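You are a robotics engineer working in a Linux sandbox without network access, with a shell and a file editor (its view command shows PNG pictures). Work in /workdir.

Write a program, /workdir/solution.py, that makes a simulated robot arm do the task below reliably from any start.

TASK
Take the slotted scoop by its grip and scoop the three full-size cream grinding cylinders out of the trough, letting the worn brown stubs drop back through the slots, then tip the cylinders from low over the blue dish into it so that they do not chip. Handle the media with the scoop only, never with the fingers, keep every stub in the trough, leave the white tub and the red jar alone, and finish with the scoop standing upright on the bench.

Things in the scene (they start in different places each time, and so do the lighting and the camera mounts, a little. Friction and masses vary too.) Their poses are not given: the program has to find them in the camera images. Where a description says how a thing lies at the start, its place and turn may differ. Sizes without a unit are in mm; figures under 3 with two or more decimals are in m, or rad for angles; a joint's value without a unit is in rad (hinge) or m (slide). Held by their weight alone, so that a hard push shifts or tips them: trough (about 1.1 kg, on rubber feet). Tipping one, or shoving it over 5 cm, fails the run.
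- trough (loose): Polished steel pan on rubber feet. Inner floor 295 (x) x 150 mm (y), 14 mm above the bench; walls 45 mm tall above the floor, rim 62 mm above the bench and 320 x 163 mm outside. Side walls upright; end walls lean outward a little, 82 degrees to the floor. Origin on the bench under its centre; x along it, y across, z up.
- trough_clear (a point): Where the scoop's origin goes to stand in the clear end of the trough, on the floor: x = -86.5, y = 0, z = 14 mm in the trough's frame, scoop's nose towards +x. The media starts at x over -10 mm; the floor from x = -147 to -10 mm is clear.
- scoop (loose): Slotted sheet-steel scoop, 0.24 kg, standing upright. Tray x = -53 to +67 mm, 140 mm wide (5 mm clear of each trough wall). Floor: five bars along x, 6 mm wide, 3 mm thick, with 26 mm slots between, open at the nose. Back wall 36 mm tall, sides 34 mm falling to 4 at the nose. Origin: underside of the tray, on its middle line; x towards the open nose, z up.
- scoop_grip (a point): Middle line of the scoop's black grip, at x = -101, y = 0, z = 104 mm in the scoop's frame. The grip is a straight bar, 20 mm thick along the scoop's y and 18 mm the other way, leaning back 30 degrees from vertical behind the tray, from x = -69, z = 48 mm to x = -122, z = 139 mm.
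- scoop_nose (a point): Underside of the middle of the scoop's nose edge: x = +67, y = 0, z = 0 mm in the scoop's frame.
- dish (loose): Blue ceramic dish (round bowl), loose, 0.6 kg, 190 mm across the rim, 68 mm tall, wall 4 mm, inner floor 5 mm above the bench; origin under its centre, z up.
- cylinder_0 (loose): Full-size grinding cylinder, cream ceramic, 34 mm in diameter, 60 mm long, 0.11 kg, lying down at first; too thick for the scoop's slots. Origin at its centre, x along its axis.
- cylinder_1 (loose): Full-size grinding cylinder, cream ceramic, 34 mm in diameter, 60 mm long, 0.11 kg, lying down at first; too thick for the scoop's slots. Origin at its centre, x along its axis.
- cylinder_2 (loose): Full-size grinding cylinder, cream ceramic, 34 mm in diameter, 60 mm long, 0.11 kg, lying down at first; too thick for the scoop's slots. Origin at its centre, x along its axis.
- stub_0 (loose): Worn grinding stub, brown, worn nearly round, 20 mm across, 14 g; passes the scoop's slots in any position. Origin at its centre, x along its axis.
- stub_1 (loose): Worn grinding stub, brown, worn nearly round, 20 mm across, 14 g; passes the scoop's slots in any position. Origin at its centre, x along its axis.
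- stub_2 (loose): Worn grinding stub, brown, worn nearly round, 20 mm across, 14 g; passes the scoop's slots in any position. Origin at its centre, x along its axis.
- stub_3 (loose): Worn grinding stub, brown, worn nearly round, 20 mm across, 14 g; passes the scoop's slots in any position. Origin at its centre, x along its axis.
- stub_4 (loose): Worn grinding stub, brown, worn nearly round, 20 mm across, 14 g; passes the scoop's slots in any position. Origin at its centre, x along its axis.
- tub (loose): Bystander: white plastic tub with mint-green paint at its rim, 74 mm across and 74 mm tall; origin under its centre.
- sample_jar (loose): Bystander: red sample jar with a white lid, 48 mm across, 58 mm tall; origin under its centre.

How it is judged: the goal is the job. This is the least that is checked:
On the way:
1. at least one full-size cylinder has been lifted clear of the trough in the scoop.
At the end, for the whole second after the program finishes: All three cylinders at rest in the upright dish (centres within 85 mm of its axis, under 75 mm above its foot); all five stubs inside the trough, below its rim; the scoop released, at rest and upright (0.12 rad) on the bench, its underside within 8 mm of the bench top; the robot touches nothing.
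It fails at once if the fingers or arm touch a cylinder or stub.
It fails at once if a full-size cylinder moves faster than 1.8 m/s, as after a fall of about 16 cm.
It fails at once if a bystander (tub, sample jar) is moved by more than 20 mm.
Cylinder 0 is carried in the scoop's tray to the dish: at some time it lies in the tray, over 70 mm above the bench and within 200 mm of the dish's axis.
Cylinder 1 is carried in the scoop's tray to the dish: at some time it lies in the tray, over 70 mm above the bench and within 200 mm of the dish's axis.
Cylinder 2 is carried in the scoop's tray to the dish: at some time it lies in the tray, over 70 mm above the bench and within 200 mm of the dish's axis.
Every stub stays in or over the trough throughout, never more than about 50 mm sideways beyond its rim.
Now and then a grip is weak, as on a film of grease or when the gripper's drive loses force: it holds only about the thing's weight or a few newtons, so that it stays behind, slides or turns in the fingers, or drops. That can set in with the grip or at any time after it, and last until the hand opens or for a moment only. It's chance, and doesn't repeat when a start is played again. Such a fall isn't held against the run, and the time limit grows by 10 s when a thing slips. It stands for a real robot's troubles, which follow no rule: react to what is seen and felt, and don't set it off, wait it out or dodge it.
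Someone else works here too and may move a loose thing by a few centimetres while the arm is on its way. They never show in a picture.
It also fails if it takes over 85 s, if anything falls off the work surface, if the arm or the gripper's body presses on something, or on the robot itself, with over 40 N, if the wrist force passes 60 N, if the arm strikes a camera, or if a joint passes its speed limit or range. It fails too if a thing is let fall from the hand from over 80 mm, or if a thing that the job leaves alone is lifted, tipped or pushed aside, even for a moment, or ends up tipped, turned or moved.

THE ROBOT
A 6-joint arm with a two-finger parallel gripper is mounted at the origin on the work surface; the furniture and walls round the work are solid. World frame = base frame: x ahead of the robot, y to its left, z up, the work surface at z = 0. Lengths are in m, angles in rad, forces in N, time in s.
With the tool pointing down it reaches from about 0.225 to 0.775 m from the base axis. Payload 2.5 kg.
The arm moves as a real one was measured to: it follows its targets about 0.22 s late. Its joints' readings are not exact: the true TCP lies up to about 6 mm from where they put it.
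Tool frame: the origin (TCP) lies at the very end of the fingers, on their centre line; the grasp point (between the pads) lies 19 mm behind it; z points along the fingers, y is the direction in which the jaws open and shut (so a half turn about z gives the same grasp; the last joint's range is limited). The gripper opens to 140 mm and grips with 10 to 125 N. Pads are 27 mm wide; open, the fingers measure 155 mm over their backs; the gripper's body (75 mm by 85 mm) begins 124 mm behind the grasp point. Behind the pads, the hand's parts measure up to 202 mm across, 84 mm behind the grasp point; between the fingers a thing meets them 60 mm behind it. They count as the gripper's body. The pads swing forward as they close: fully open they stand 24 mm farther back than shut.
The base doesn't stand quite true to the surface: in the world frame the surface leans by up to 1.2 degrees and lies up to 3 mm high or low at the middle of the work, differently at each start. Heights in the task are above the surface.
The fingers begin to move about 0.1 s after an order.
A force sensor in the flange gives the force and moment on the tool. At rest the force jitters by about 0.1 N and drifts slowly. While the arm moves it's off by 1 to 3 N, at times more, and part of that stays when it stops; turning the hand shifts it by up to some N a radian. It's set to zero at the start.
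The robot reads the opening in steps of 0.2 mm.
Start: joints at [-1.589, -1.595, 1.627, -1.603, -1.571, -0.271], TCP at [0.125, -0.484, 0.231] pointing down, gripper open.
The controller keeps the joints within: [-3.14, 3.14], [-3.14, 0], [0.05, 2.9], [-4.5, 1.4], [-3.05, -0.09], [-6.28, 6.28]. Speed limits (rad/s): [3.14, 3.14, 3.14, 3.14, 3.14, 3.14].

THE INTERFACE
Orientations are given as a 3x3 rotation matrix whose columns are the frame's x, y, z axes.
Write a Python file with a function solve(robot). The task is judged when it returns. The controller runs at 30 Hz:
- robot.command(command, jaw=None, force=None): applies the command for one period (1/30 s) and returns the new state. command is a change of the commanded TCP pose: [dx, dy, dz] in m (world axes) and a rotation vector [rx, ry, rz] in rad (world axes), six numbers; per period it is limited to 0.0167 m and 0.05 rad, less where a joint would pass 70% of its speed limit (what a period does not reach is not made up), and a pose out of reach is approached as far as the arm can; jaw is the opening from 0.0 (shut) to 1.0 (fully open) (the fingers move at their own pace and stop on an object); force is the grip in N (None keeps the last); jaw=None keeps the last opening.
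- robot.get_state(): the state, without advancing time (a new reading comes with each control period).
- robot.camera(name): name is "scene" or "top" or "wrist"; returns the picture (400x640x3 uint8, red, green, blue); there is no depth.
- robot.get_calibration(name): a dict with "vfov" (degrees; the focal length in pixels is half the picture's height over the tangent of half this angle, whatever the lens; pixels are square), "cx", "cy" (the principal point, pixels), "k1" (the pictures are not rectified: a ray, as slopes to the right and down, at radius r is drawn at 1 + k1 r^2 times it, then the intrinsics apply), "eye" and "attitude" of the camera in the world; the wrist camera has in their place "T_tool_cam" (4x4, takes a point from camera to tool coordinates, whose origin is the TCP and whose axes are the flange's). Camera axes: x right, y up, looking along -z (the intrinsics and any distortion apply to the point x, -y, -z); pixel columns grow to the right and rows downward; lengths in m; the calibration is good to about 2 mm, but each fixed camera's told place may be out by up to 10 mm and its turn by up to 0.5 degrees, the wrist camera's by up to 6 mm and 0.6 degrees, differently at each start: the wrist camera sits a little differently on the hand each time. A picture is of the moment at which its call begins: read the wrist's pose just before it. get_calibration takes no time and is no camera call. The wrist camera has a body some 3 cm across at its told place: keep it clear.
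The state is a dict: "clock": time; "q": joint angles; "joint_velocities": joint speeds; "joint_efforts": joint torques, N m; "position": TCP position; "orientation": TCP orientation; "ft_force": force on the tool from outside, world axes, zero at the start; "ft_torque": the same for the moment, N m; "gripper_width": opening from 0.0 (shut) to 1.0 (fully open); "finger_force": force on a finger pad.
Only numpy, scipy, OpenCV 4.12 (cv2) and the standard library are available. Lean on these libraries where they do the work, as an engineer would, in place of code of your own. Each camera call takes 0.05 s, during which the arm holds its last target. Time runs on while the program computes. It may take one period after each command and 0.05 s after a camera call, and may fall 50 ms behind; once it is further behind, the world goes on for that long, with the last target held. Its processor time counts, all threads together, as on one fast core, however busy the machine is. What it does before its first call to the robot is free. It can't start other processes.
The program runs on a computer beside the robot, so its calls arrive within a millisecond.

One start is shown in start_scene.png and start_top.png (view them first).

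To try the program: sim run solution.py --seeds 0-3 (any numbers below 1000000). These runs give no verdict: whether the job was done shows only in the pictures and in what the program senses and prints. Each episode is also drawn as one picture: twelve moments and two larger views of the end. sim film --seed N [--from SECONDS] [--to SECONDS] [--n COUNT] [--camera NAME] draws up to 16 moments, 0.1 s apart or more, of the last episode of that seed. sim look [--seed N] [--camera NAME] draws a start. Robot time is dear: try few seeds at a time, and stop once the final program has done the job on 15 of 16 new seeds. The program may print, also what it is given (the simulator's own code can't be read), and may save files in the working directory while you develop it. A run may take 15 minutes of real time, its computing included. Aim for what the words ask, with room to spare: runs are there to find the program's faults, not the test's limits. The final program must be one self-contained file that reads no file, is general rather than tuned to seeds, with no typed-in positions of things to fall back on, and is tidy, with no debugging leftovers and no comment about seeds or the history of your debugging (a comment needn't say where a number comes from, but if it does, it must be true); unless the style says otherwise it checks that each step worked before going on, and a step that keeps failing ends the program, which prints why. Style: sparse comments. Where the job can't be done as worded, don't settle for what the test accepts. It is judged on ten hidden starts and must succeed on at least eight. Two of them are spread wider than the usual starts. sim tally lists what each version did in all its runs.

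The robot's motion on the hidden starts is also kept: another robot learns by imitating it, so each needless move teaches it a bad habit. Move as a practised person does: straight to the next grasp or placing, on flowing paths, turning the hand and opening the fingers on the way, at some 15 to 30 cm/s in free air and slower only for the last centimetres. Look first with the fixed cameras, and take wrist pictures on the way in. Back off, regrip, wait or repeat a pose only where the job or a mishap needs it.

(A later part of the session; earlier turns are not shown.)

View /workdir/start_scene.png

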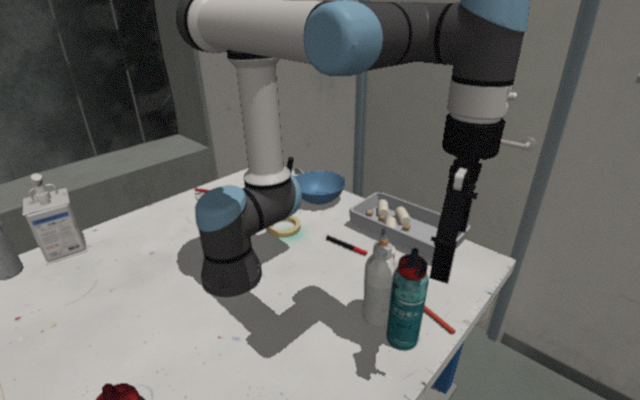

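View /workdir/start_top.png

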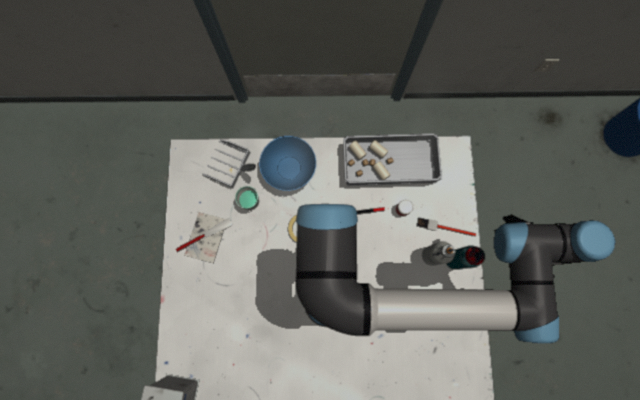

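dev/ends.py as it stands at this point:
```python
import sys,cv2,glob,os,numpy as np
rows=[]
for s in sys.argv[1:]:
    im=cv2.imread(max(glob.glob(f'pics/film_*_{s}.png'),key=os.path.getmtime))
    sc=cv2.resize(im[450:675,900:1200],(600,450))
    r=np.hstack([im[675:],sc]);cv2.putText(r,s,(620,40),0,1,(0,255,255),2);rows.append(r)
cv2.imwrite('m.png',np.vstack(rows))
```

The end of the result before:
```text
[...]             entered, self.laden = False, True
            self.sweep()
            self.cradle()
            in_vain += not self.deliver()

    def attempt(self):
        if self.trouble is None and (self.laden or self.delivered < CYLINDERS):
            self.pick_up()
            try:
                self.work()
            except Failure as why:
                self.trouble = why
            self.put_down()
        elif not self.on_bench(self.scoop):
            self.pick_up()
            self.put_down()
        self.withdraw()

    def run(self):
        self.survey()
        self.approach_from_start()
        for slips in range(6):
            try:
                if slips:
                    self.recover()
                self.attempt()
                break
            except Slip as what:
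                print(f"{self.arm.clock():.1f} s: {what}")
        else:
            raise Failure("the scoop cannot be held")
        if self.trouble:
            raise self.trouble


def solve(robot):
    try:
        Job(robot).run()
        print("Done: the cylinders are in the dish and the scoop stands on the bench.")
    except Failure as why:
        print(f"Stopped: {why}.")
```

```bash
cd /workdir && md5sum solution.py && sim run solution.py --seeds 3001-3005 | grep -v drawn | tee dev/final1.txt; sim tally | tail -1
```

```text
b96334b07529afc644cb80354682ef32  solution.py
seed 3001: ran (24.17 s, 0.15 s of it while the program computed)
  peaks (forces smoothed over 0.04 s; joint_speed as a share of its limit): {'wrist_N': 8.16, 'joint_speed': 0.29}
  printed:
    Done: the cylinders are in the dish and the scoop stands on the bench.
seed 3002: ran (26.07 s, 0.17 s of it while the program computed)
  peaks (forces smoothed over 0.04 s; joint_speed as a share of its limit): {'wrist_N': 12.54, 'joint_speed': 0.29}
  printed:
    Done: the cylinders are in the dish and the scoop stands on the bench.
seed 3003: ran (25.56 s, 0.16 s of it while the program computed)
  peaks (forces smoothed over 0.04 s; joint_speed as a share of its limit): {'wrist_N': 18.63, 'joint_speed': 0.29}
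  printed:
    Done: the cylinders are in the dish and the scoop stands on the bench.
seed 3004: ran (25.02 s, 0.16 s of it while the program computed)
  peaks (forces smoothed over 0.04 s; joint_speed as a share of its limit): {'wrist_N': 13.28, 'joint_speed': 0.32}
  printed:
    Done: the cylinders are in the dish and the scoop stands on the bench.
seed 3005: ran (24.76 s, 0.06 s of it while the program computed)
  peaks (forces smoothed over 0.04 s; joint_speed as a share of its limit): {'wrist_N': 13.67, 'joint_speed': 0.29}; upsets: ['scoop was moved 35 mm at 2.9 s']
  printed:
    Done: the cylinders are in the dish and the scoop stands on the bench.
5 run
version 22, solution.py as it stands: 5 runs, on seeds 3001-3005; peak wrist force 19 N, highest fall 36 mm, largest shift of a thing to be left alone 0 mm
```

```bash
cd /workdir && cat > dev/check.py <<'EOF'
# per seed: wrist view of the dish after the pour, top view after the pour, and the two end views
import sys,cv2,glob,os,re,subprocess,numpy as np
txt=''.join(open(f).read() for f in glob.glob('dev/final*.txt'));rows=[]
def film(s,t,cam):
    o=subprocess.run(f'sim film --seed {s} --from {t:.1f} --to {t+.3:.1f} --n 2 --camera {cam}',shell=True,capture_output=True,text=True).stdout
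    im=cv2.imread(o.split()[-1]);return im[:450,:600]
for s in sys.argv[1:]:
    T=float(re.search(rf'seed {s}: ran \(([\d.]+)',txt)[1])
    end=cv2.imread(max(glob.glob(f'pics/film_*_{s}.png'),key=os.path.getmtime))[675:]
    z=lambda a:cv2.resize(a[100:330,100:500],(600,345))
    w=lambda a:cv2.resize(a[0:345,130:470],(340,345))
    r=np.hstack([w(film(s,T-5.2,'wrist')),z(film(s,T-5.9,'top')),z(end[:,600:]),w(end[:,:600])]);cv2.putText(r,s,(350,30),0,1,(0,255,255),2);rows.append(r)
cv2.imwrite('m.png',np.vstack(rows))
EOF
python3 dev/check.py 3001 3002 3003 3004 3005
```

View /workdir/m.png

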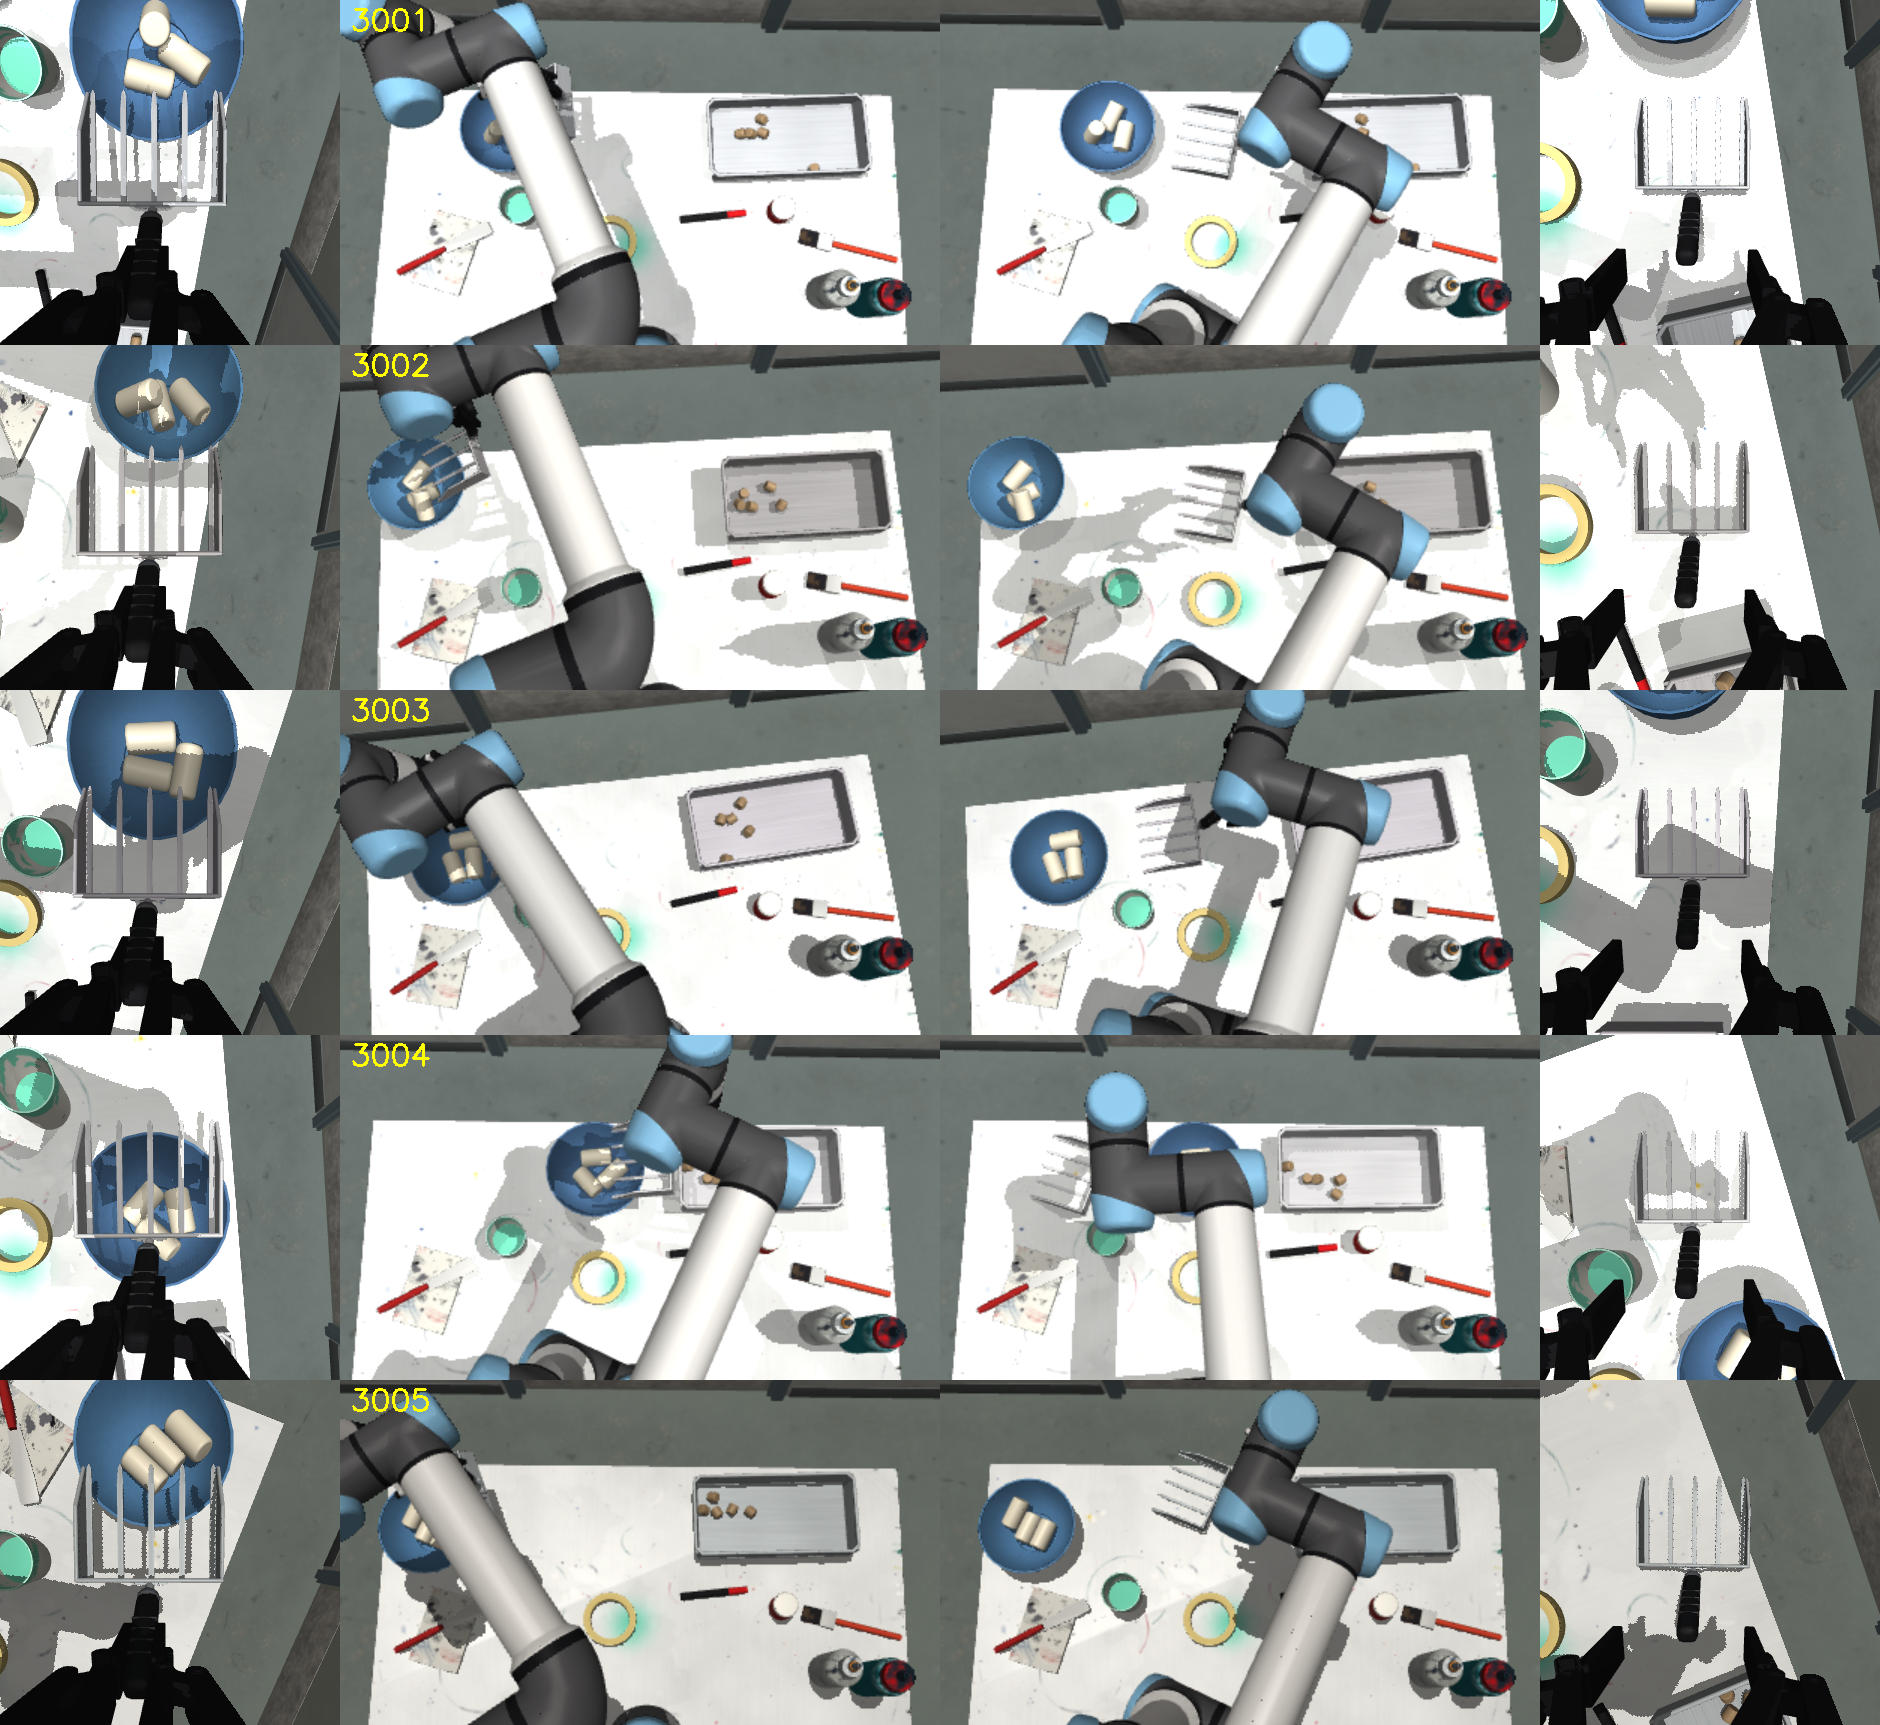

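```bash
cd /workdir && sim run solution.py --seeds 3006-3011 | grep -v drawn | tee dev/final2.txt; sim tally | tail -1; python3 dev/check.py 3006 3007 3008 3009 3010 3011
```

View /workdir/m.png

```text
seed 3006: ran (26.05 s, 0.37 s of it while the program computed)
  peaks (forces smoothed over 0.04 s; joint_speed as a share of its limit): {'wrist_N': 7.69, 'joint_speed': 0.28}; upsets: ['scoop was moved 27 mm at 3.7 s']
  printed:
    Done: the cylinders are in the dish and the scoop stands on the bench.
seed 3007: ran (25.81 s, 0.14 s of it while the program computed)
  peaks (forces smoothed over 0.04 s; joint_speed as a share of its limit): {'wrist_N': 10.84, 'joint_speed': 0.36}; upsets: ['scoop was moved 22 mm at 3.6 s']
  printed:
    Done: the cylinders are in the dish and the scoop stands on the bench.
seed 3008: ran (24.17 s, 0.11 s of it while the program computed)
  peaks (forces smoothed over 0.04 s; joint_speed as a share of its limit): {'wrist_N': 7.65, 'joint_speed': 0.29}; upsets: ['scoop was moved 26 mm at 3.1 s']
  printed:
    Done: the cylinders are in the dish and the scoop stands on the bench.
seed 3009: ran (25.98 s, 0.13 s of it while the program computed)
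  peaks (forces smoothed over 0.04 s; joint_speed as a share of its limit): {'wrist_N': 12.05, 'joint_speed': 0.29}; upsets: ['scoop was moved 21 mm at 3.3 s']
  printed:
    Done: the cylinders are in the dish and the scoop stands on the bench.
seed 3010: ran (27.71 s, 0.14 s of it while the program computed)
  peaks (forces smoothed over 0.04 s; joint_speed as a share of its limit): {'wrist_N': 15.2, 'joint_speed': 0.29}; upsets: ['scoop was moved 18 mm at 3.3 s']
  printed:
    5.0 s: the grip lost its force
    Done: the cylinders are in the dish and the scoop stands on the bench.
seed 3011: ran (26.26 s, 0.12 s of it while the program computed)
  peaks (forces smoothed over 0.04 s; joint_speed as a share of its limit): {'wrist_N': 23.48, 'joint_speed': 0.3}; upsets: ['scoop was moved 27 mm at 3.1 s']
  printed:
    5.1 s: the grip lost its force
    Done: the cylinders are in the dish and the scoop stands on the bench.
6 run
version 22, solution.py as it stands: 11 runs, on seeds 3001-3011; peak wrist force 24 N, highest fall 37 mm, largest shift of a thing to be left alone 0 mm
```

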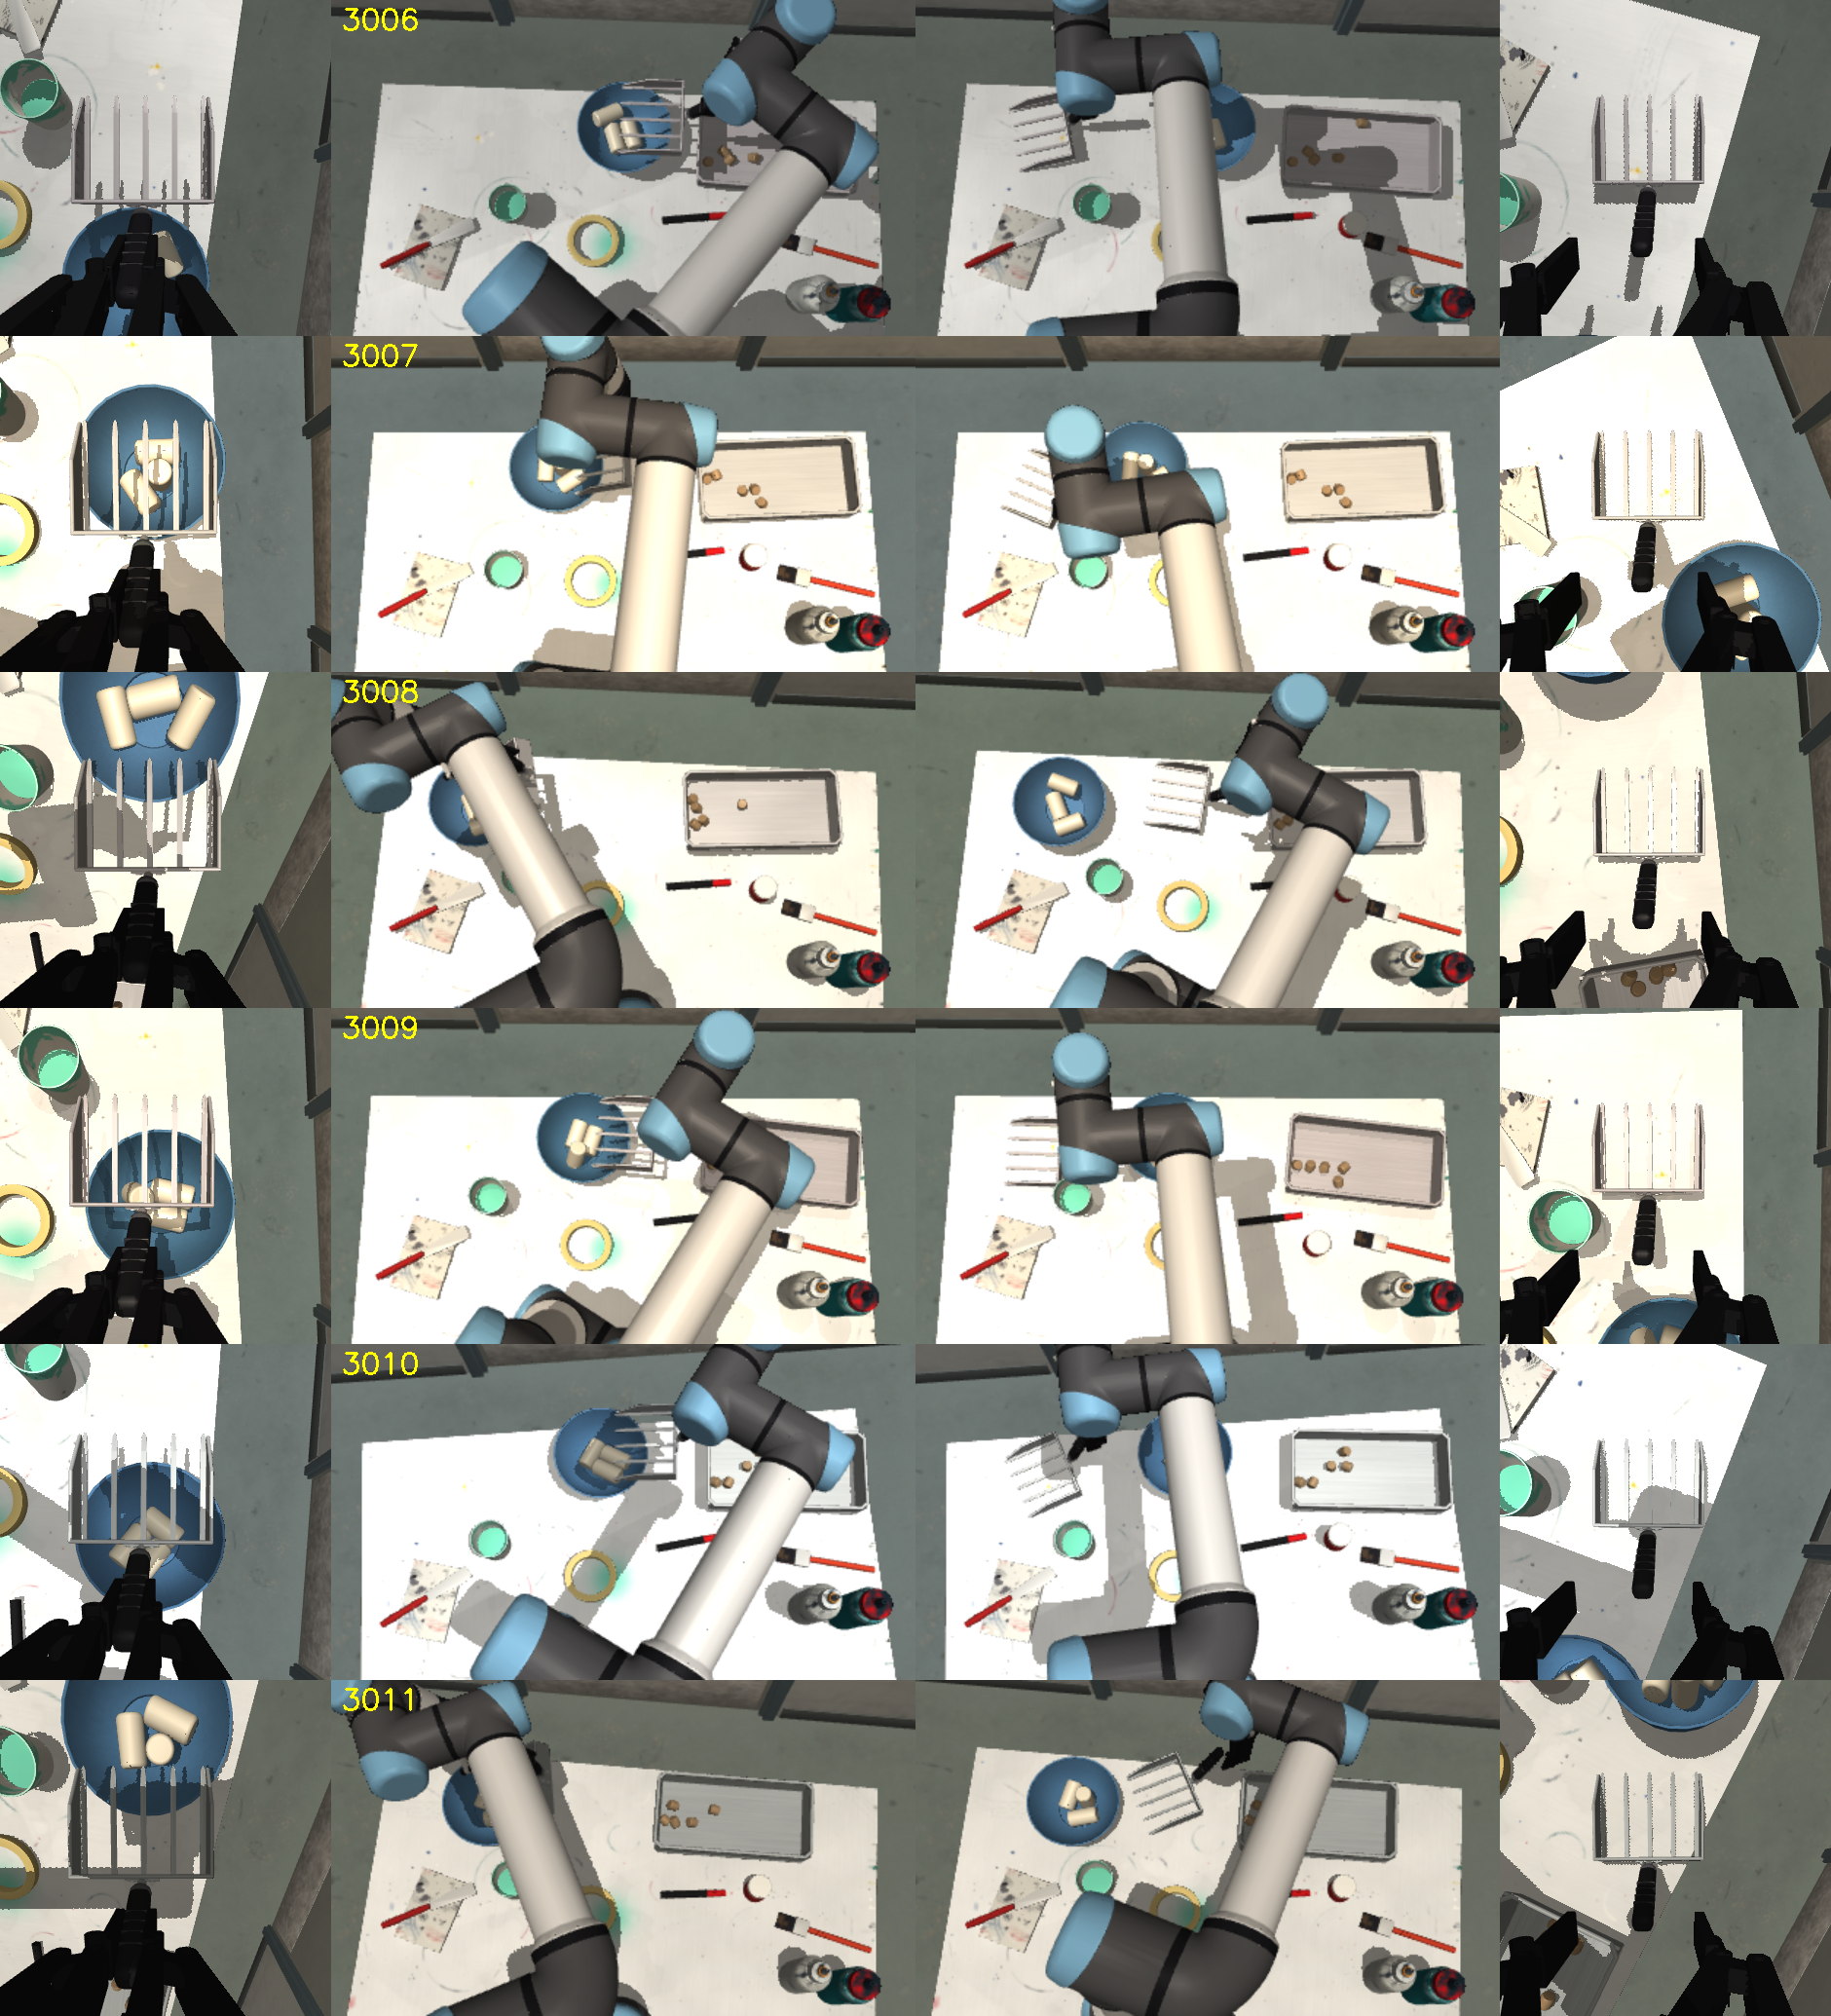

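```bash
cd /workdir && sim run solution.py --seeds 3012-3016 | grep -v drawn | tee dev/final3.txt; sim tally | tail -1; python3 dev/check.py 3012 3013 3014 3015 3016
```

View /workdir/m.png

```text
seed 3012: ran (24.37 s, 0.15 s of it while the program computed)
  peaks (forces smoothed over 0.04 s; joint_speed as a share of its limit): {'wrist_N': 15.9, 'joint_speed': 0.29}
  printed:
    Done: the cylinders are in the dish and the scoop stands on the bench.
seed 3013: ran (45.65 s, 0.08 s of it while the program computed)
  peaks (forces smoothed over 0.04 s; joint_speed as a share of its limit): {'wrist_N': 17.61, 'joint_speed': 0.29}
  printed:
    Stopped: only 2 of the 3 cylinders were brought to the dish.
seed 3014: ran (27.22 s, 0.14 s of it while the program computed)
  peaks (forces smoothed over 0.04 s; joint_speed as a share of its limit): {'wrist_N': 27.7, 'joint_speed': 0.3}; upsets: ['scoop was moved 22 mm at 3.1 s']
  printed:
    Done: the cylinders are in the dish and the scoop stands on the bench.
seed 3015: ran (26.27 s, 0.1 s of it while the program computed)
  peaks (forces smoothed over 0.04 s; joint_speed as a share of its limit): {'wrist_N': 20.98, 'joint_speed': 0.29}; upsets: ['scoop was moved 17 mm at 2.8 s']
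  printed:
    Done: the cylinders are in the dish and the scoop stands on the bench.
seed 3016: ran (25.55 s, 0.07 s of it while the program computed)
  peaks (forces smoothed over 0.04 s; joint_speed as a share of its limit): {'wrist_N': 17.52, 'joint_speed': 0.29}; upsets: ['scoop was moved 30 mm at 3.2 s']
  printed:
    Done: the cylinders are in the dish and the scoop stands on the bench.
5 run
version 22, solution.py as it stands: 16 runs, on seeds 3001-3016; peak wrist force 28 N, highest fall 37 mm, largest shift of a thing to be left alone 0 mm
```

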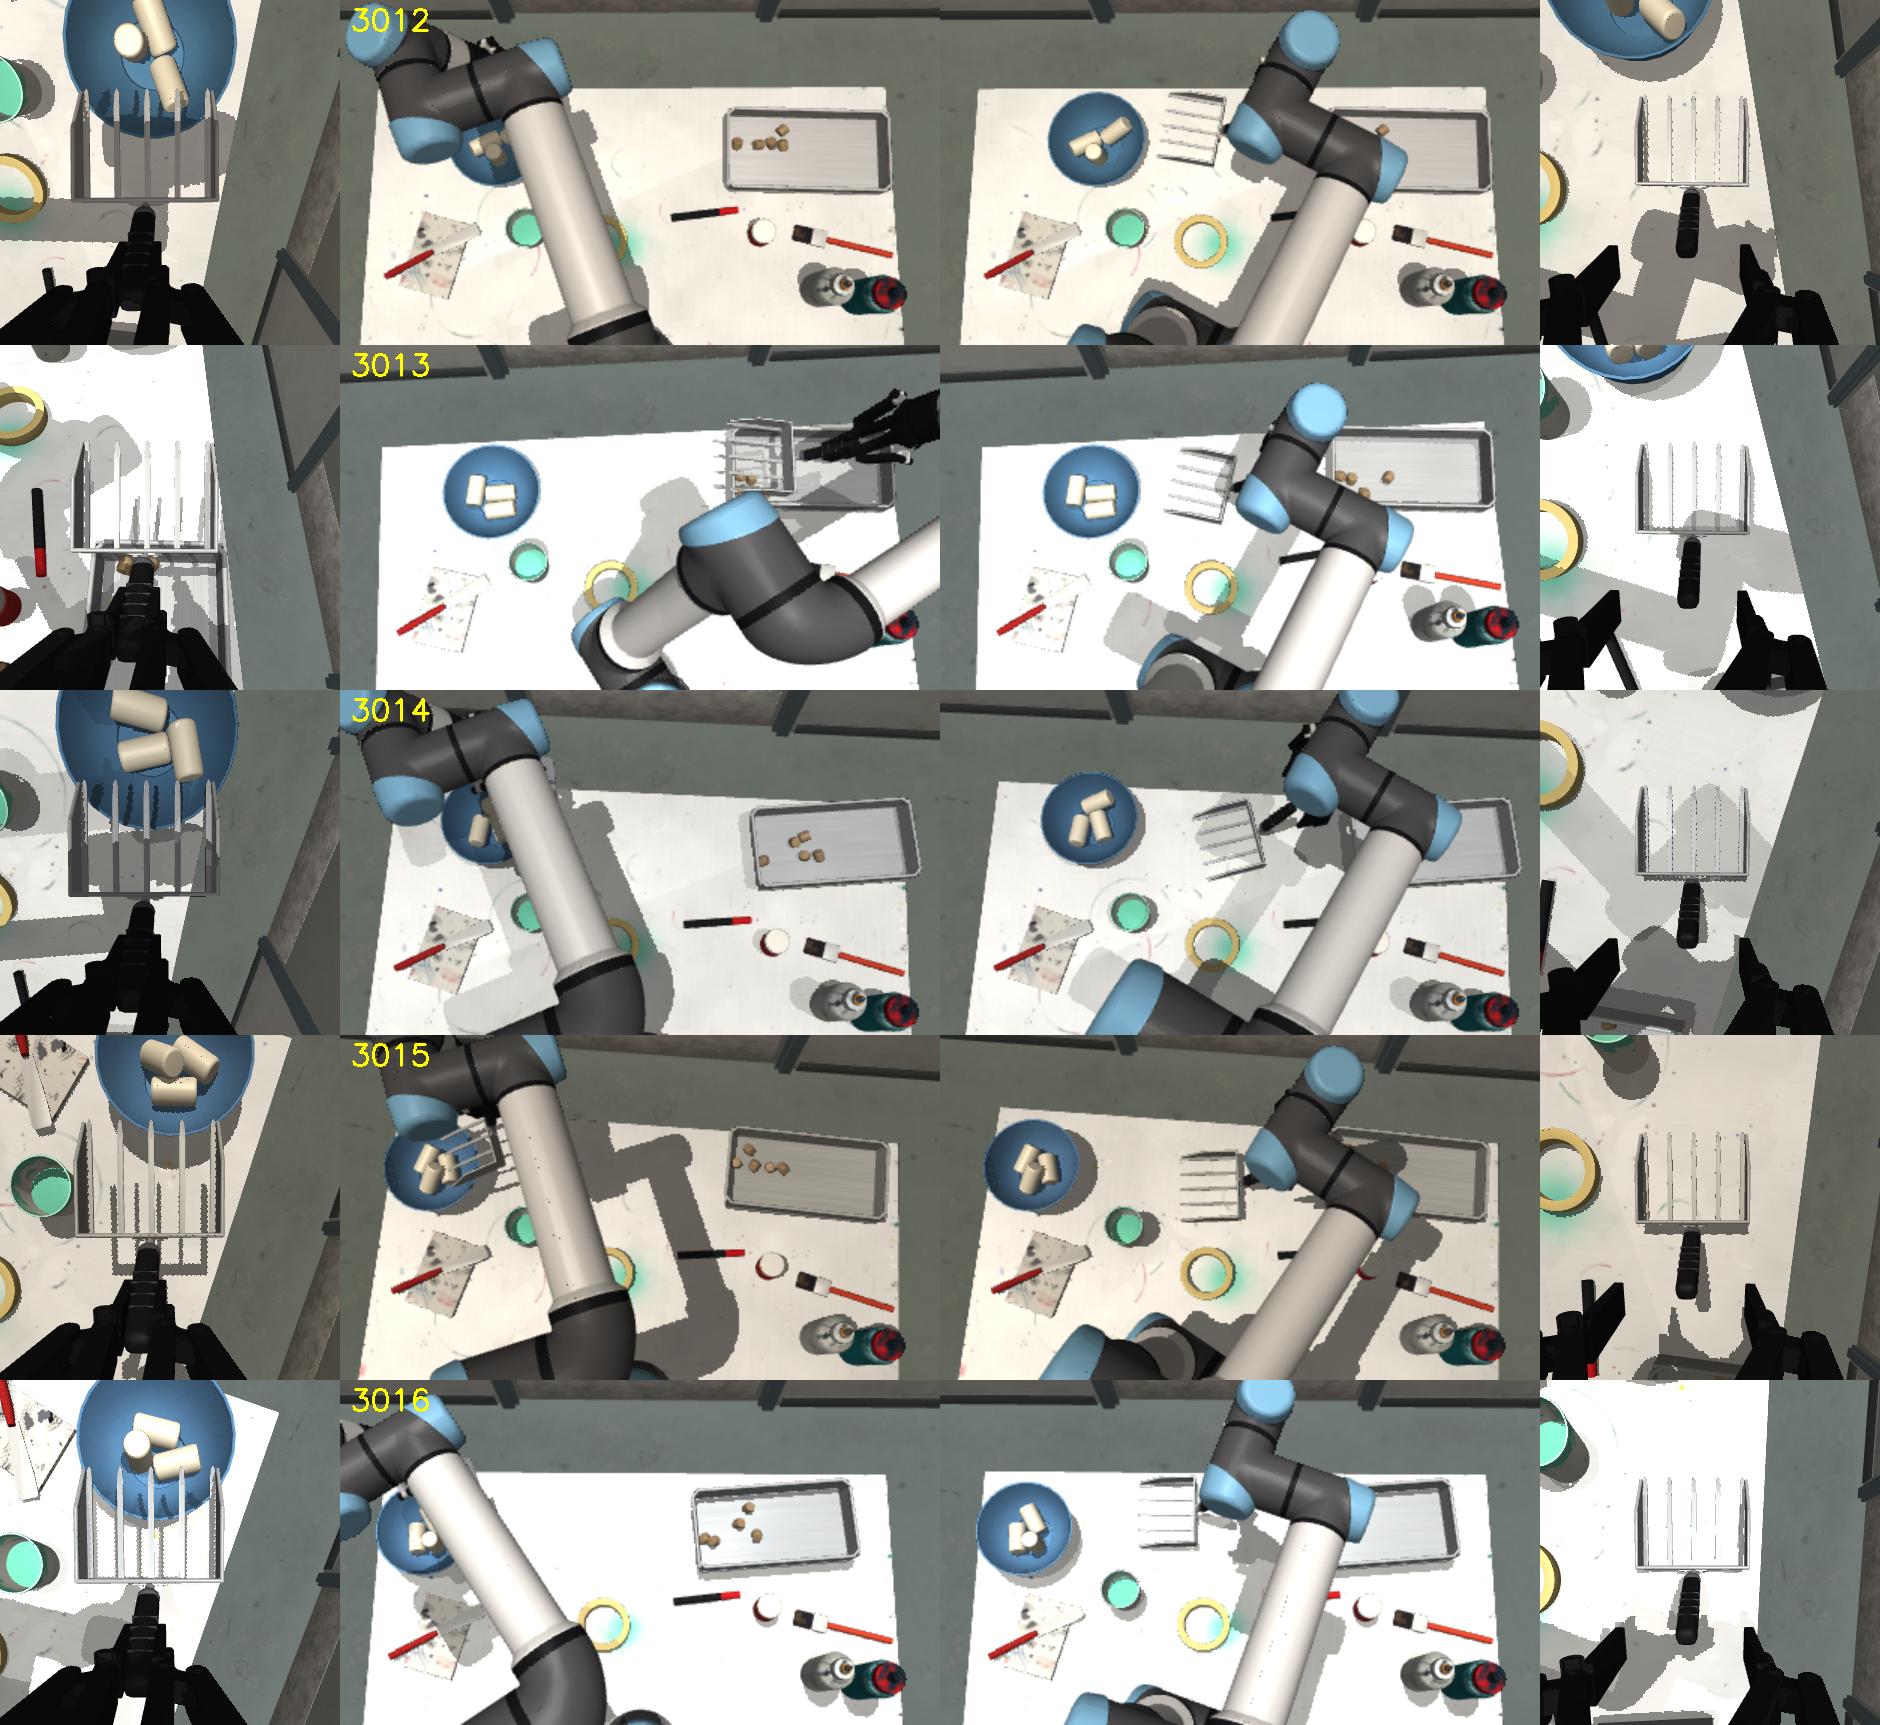

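```bash
cd /workdir && sim film --seed 3013 --from 14.2 --to 16 --n 4 --camera wrist | tee /tmp/a; cp $(awk '{print $2}' /tmp/a) /tmp/f1.png; sim film --seed 3013 --from 18.5 --to 20.3 --n 4 --camera wrist | tee /tmp/a; cp $(awk '{print $2}' /tmp/a) /tmp/f2.png;  sim film --seed 3013 --from 21 --to 45 --n 4 --camera top | tee /tmp/a; cp $(awk '{print $2}' /tmp/a) /tmp/f3.png; python3 -c "
import cv2,numpy as np
a,b,c=(cv2.imread(f'/tmp/f{i}.png') for i in (1,2,3))
cv2.imwrite('m.png',np.vstack([np.hstack([x[y:y+330,u+130:u+480] for y in (0,450) for u in (0,600)]) for x in (a,b,c)]))"
```

View /workdir/m.png

```text
picture: /workdir/pics/part_46_3013.png
picture: /workdir/pics/part_47_3013.png
picture: /workdir/pics/part_48_3013.png
```

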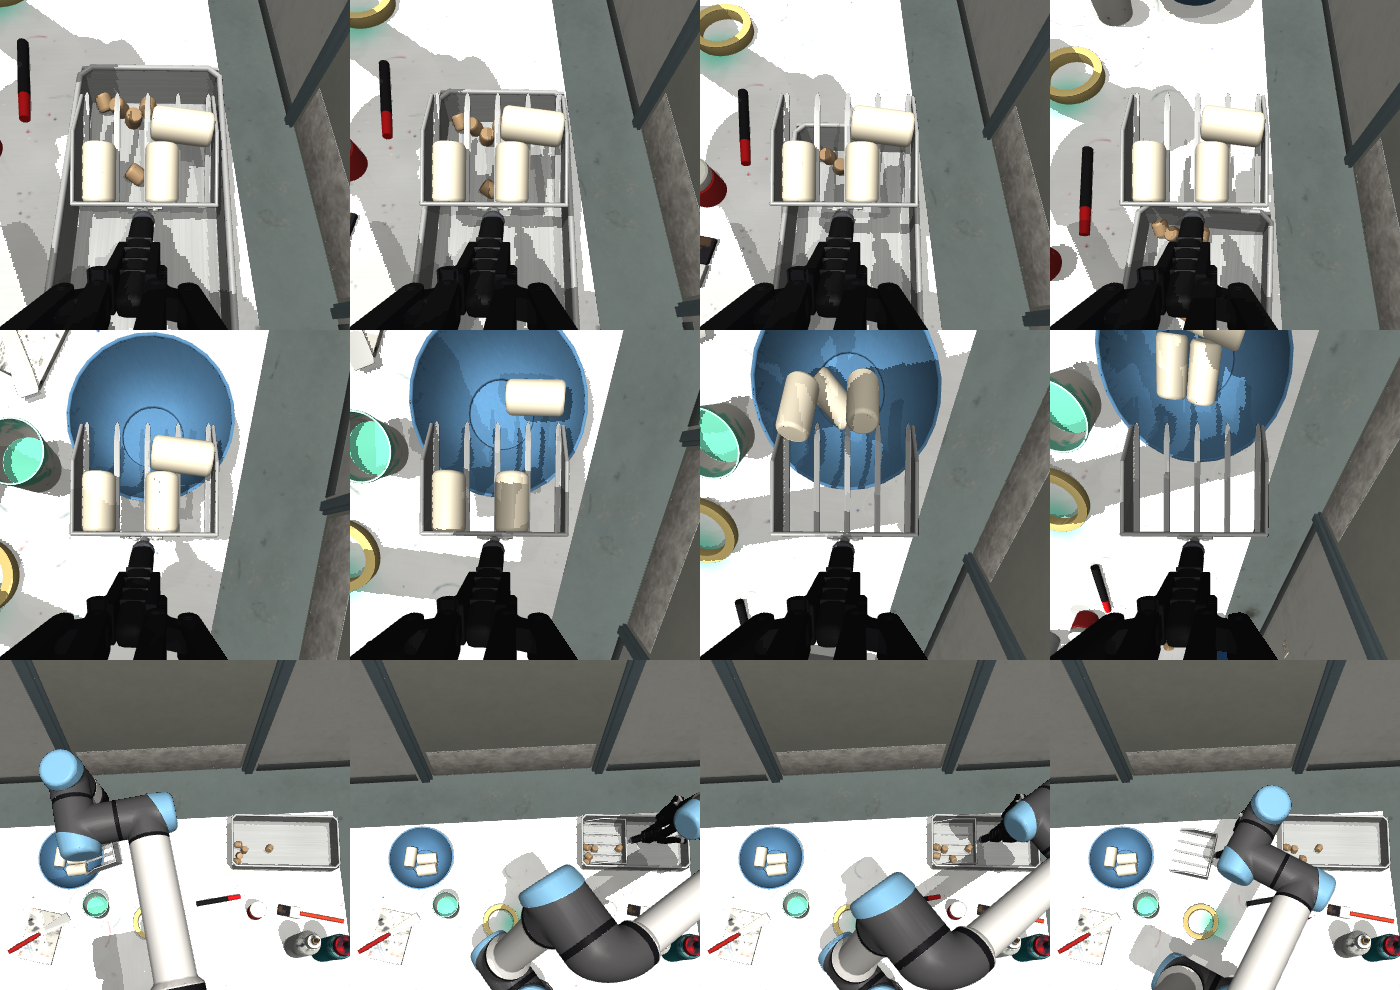

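```bash
cd /workdir && md5sum solution.py && grep -nE "^import|^from|open\(|seed|debug" solution.py; grep -n "print(" solution.py; sim tally | tail -1
```

```text
b96334b07529afc644cb80354682ef32  solution.py
5:import itertools
6:from collections import deque
8:import cv2
9:import numpy as np
10:from numpy.linalg import inv, norm
11:from scipy.optimize import least_squares
12:from scipy.spatial.transform import Rotation
1194:                print(f"{self.arm.clock():.1f} s: {what}")
1204:        print("Done: the cylinders are in the dish and the scoop stands on the bench.")
1206:        print(f"Stopped: {why}.")
version 22, solution.py as it stands: 16 runs, on seeds 3001-3016; peak wrist force 28 N, highest fall 37 mm, largest shift of a thing to be left alone 0 mm
```

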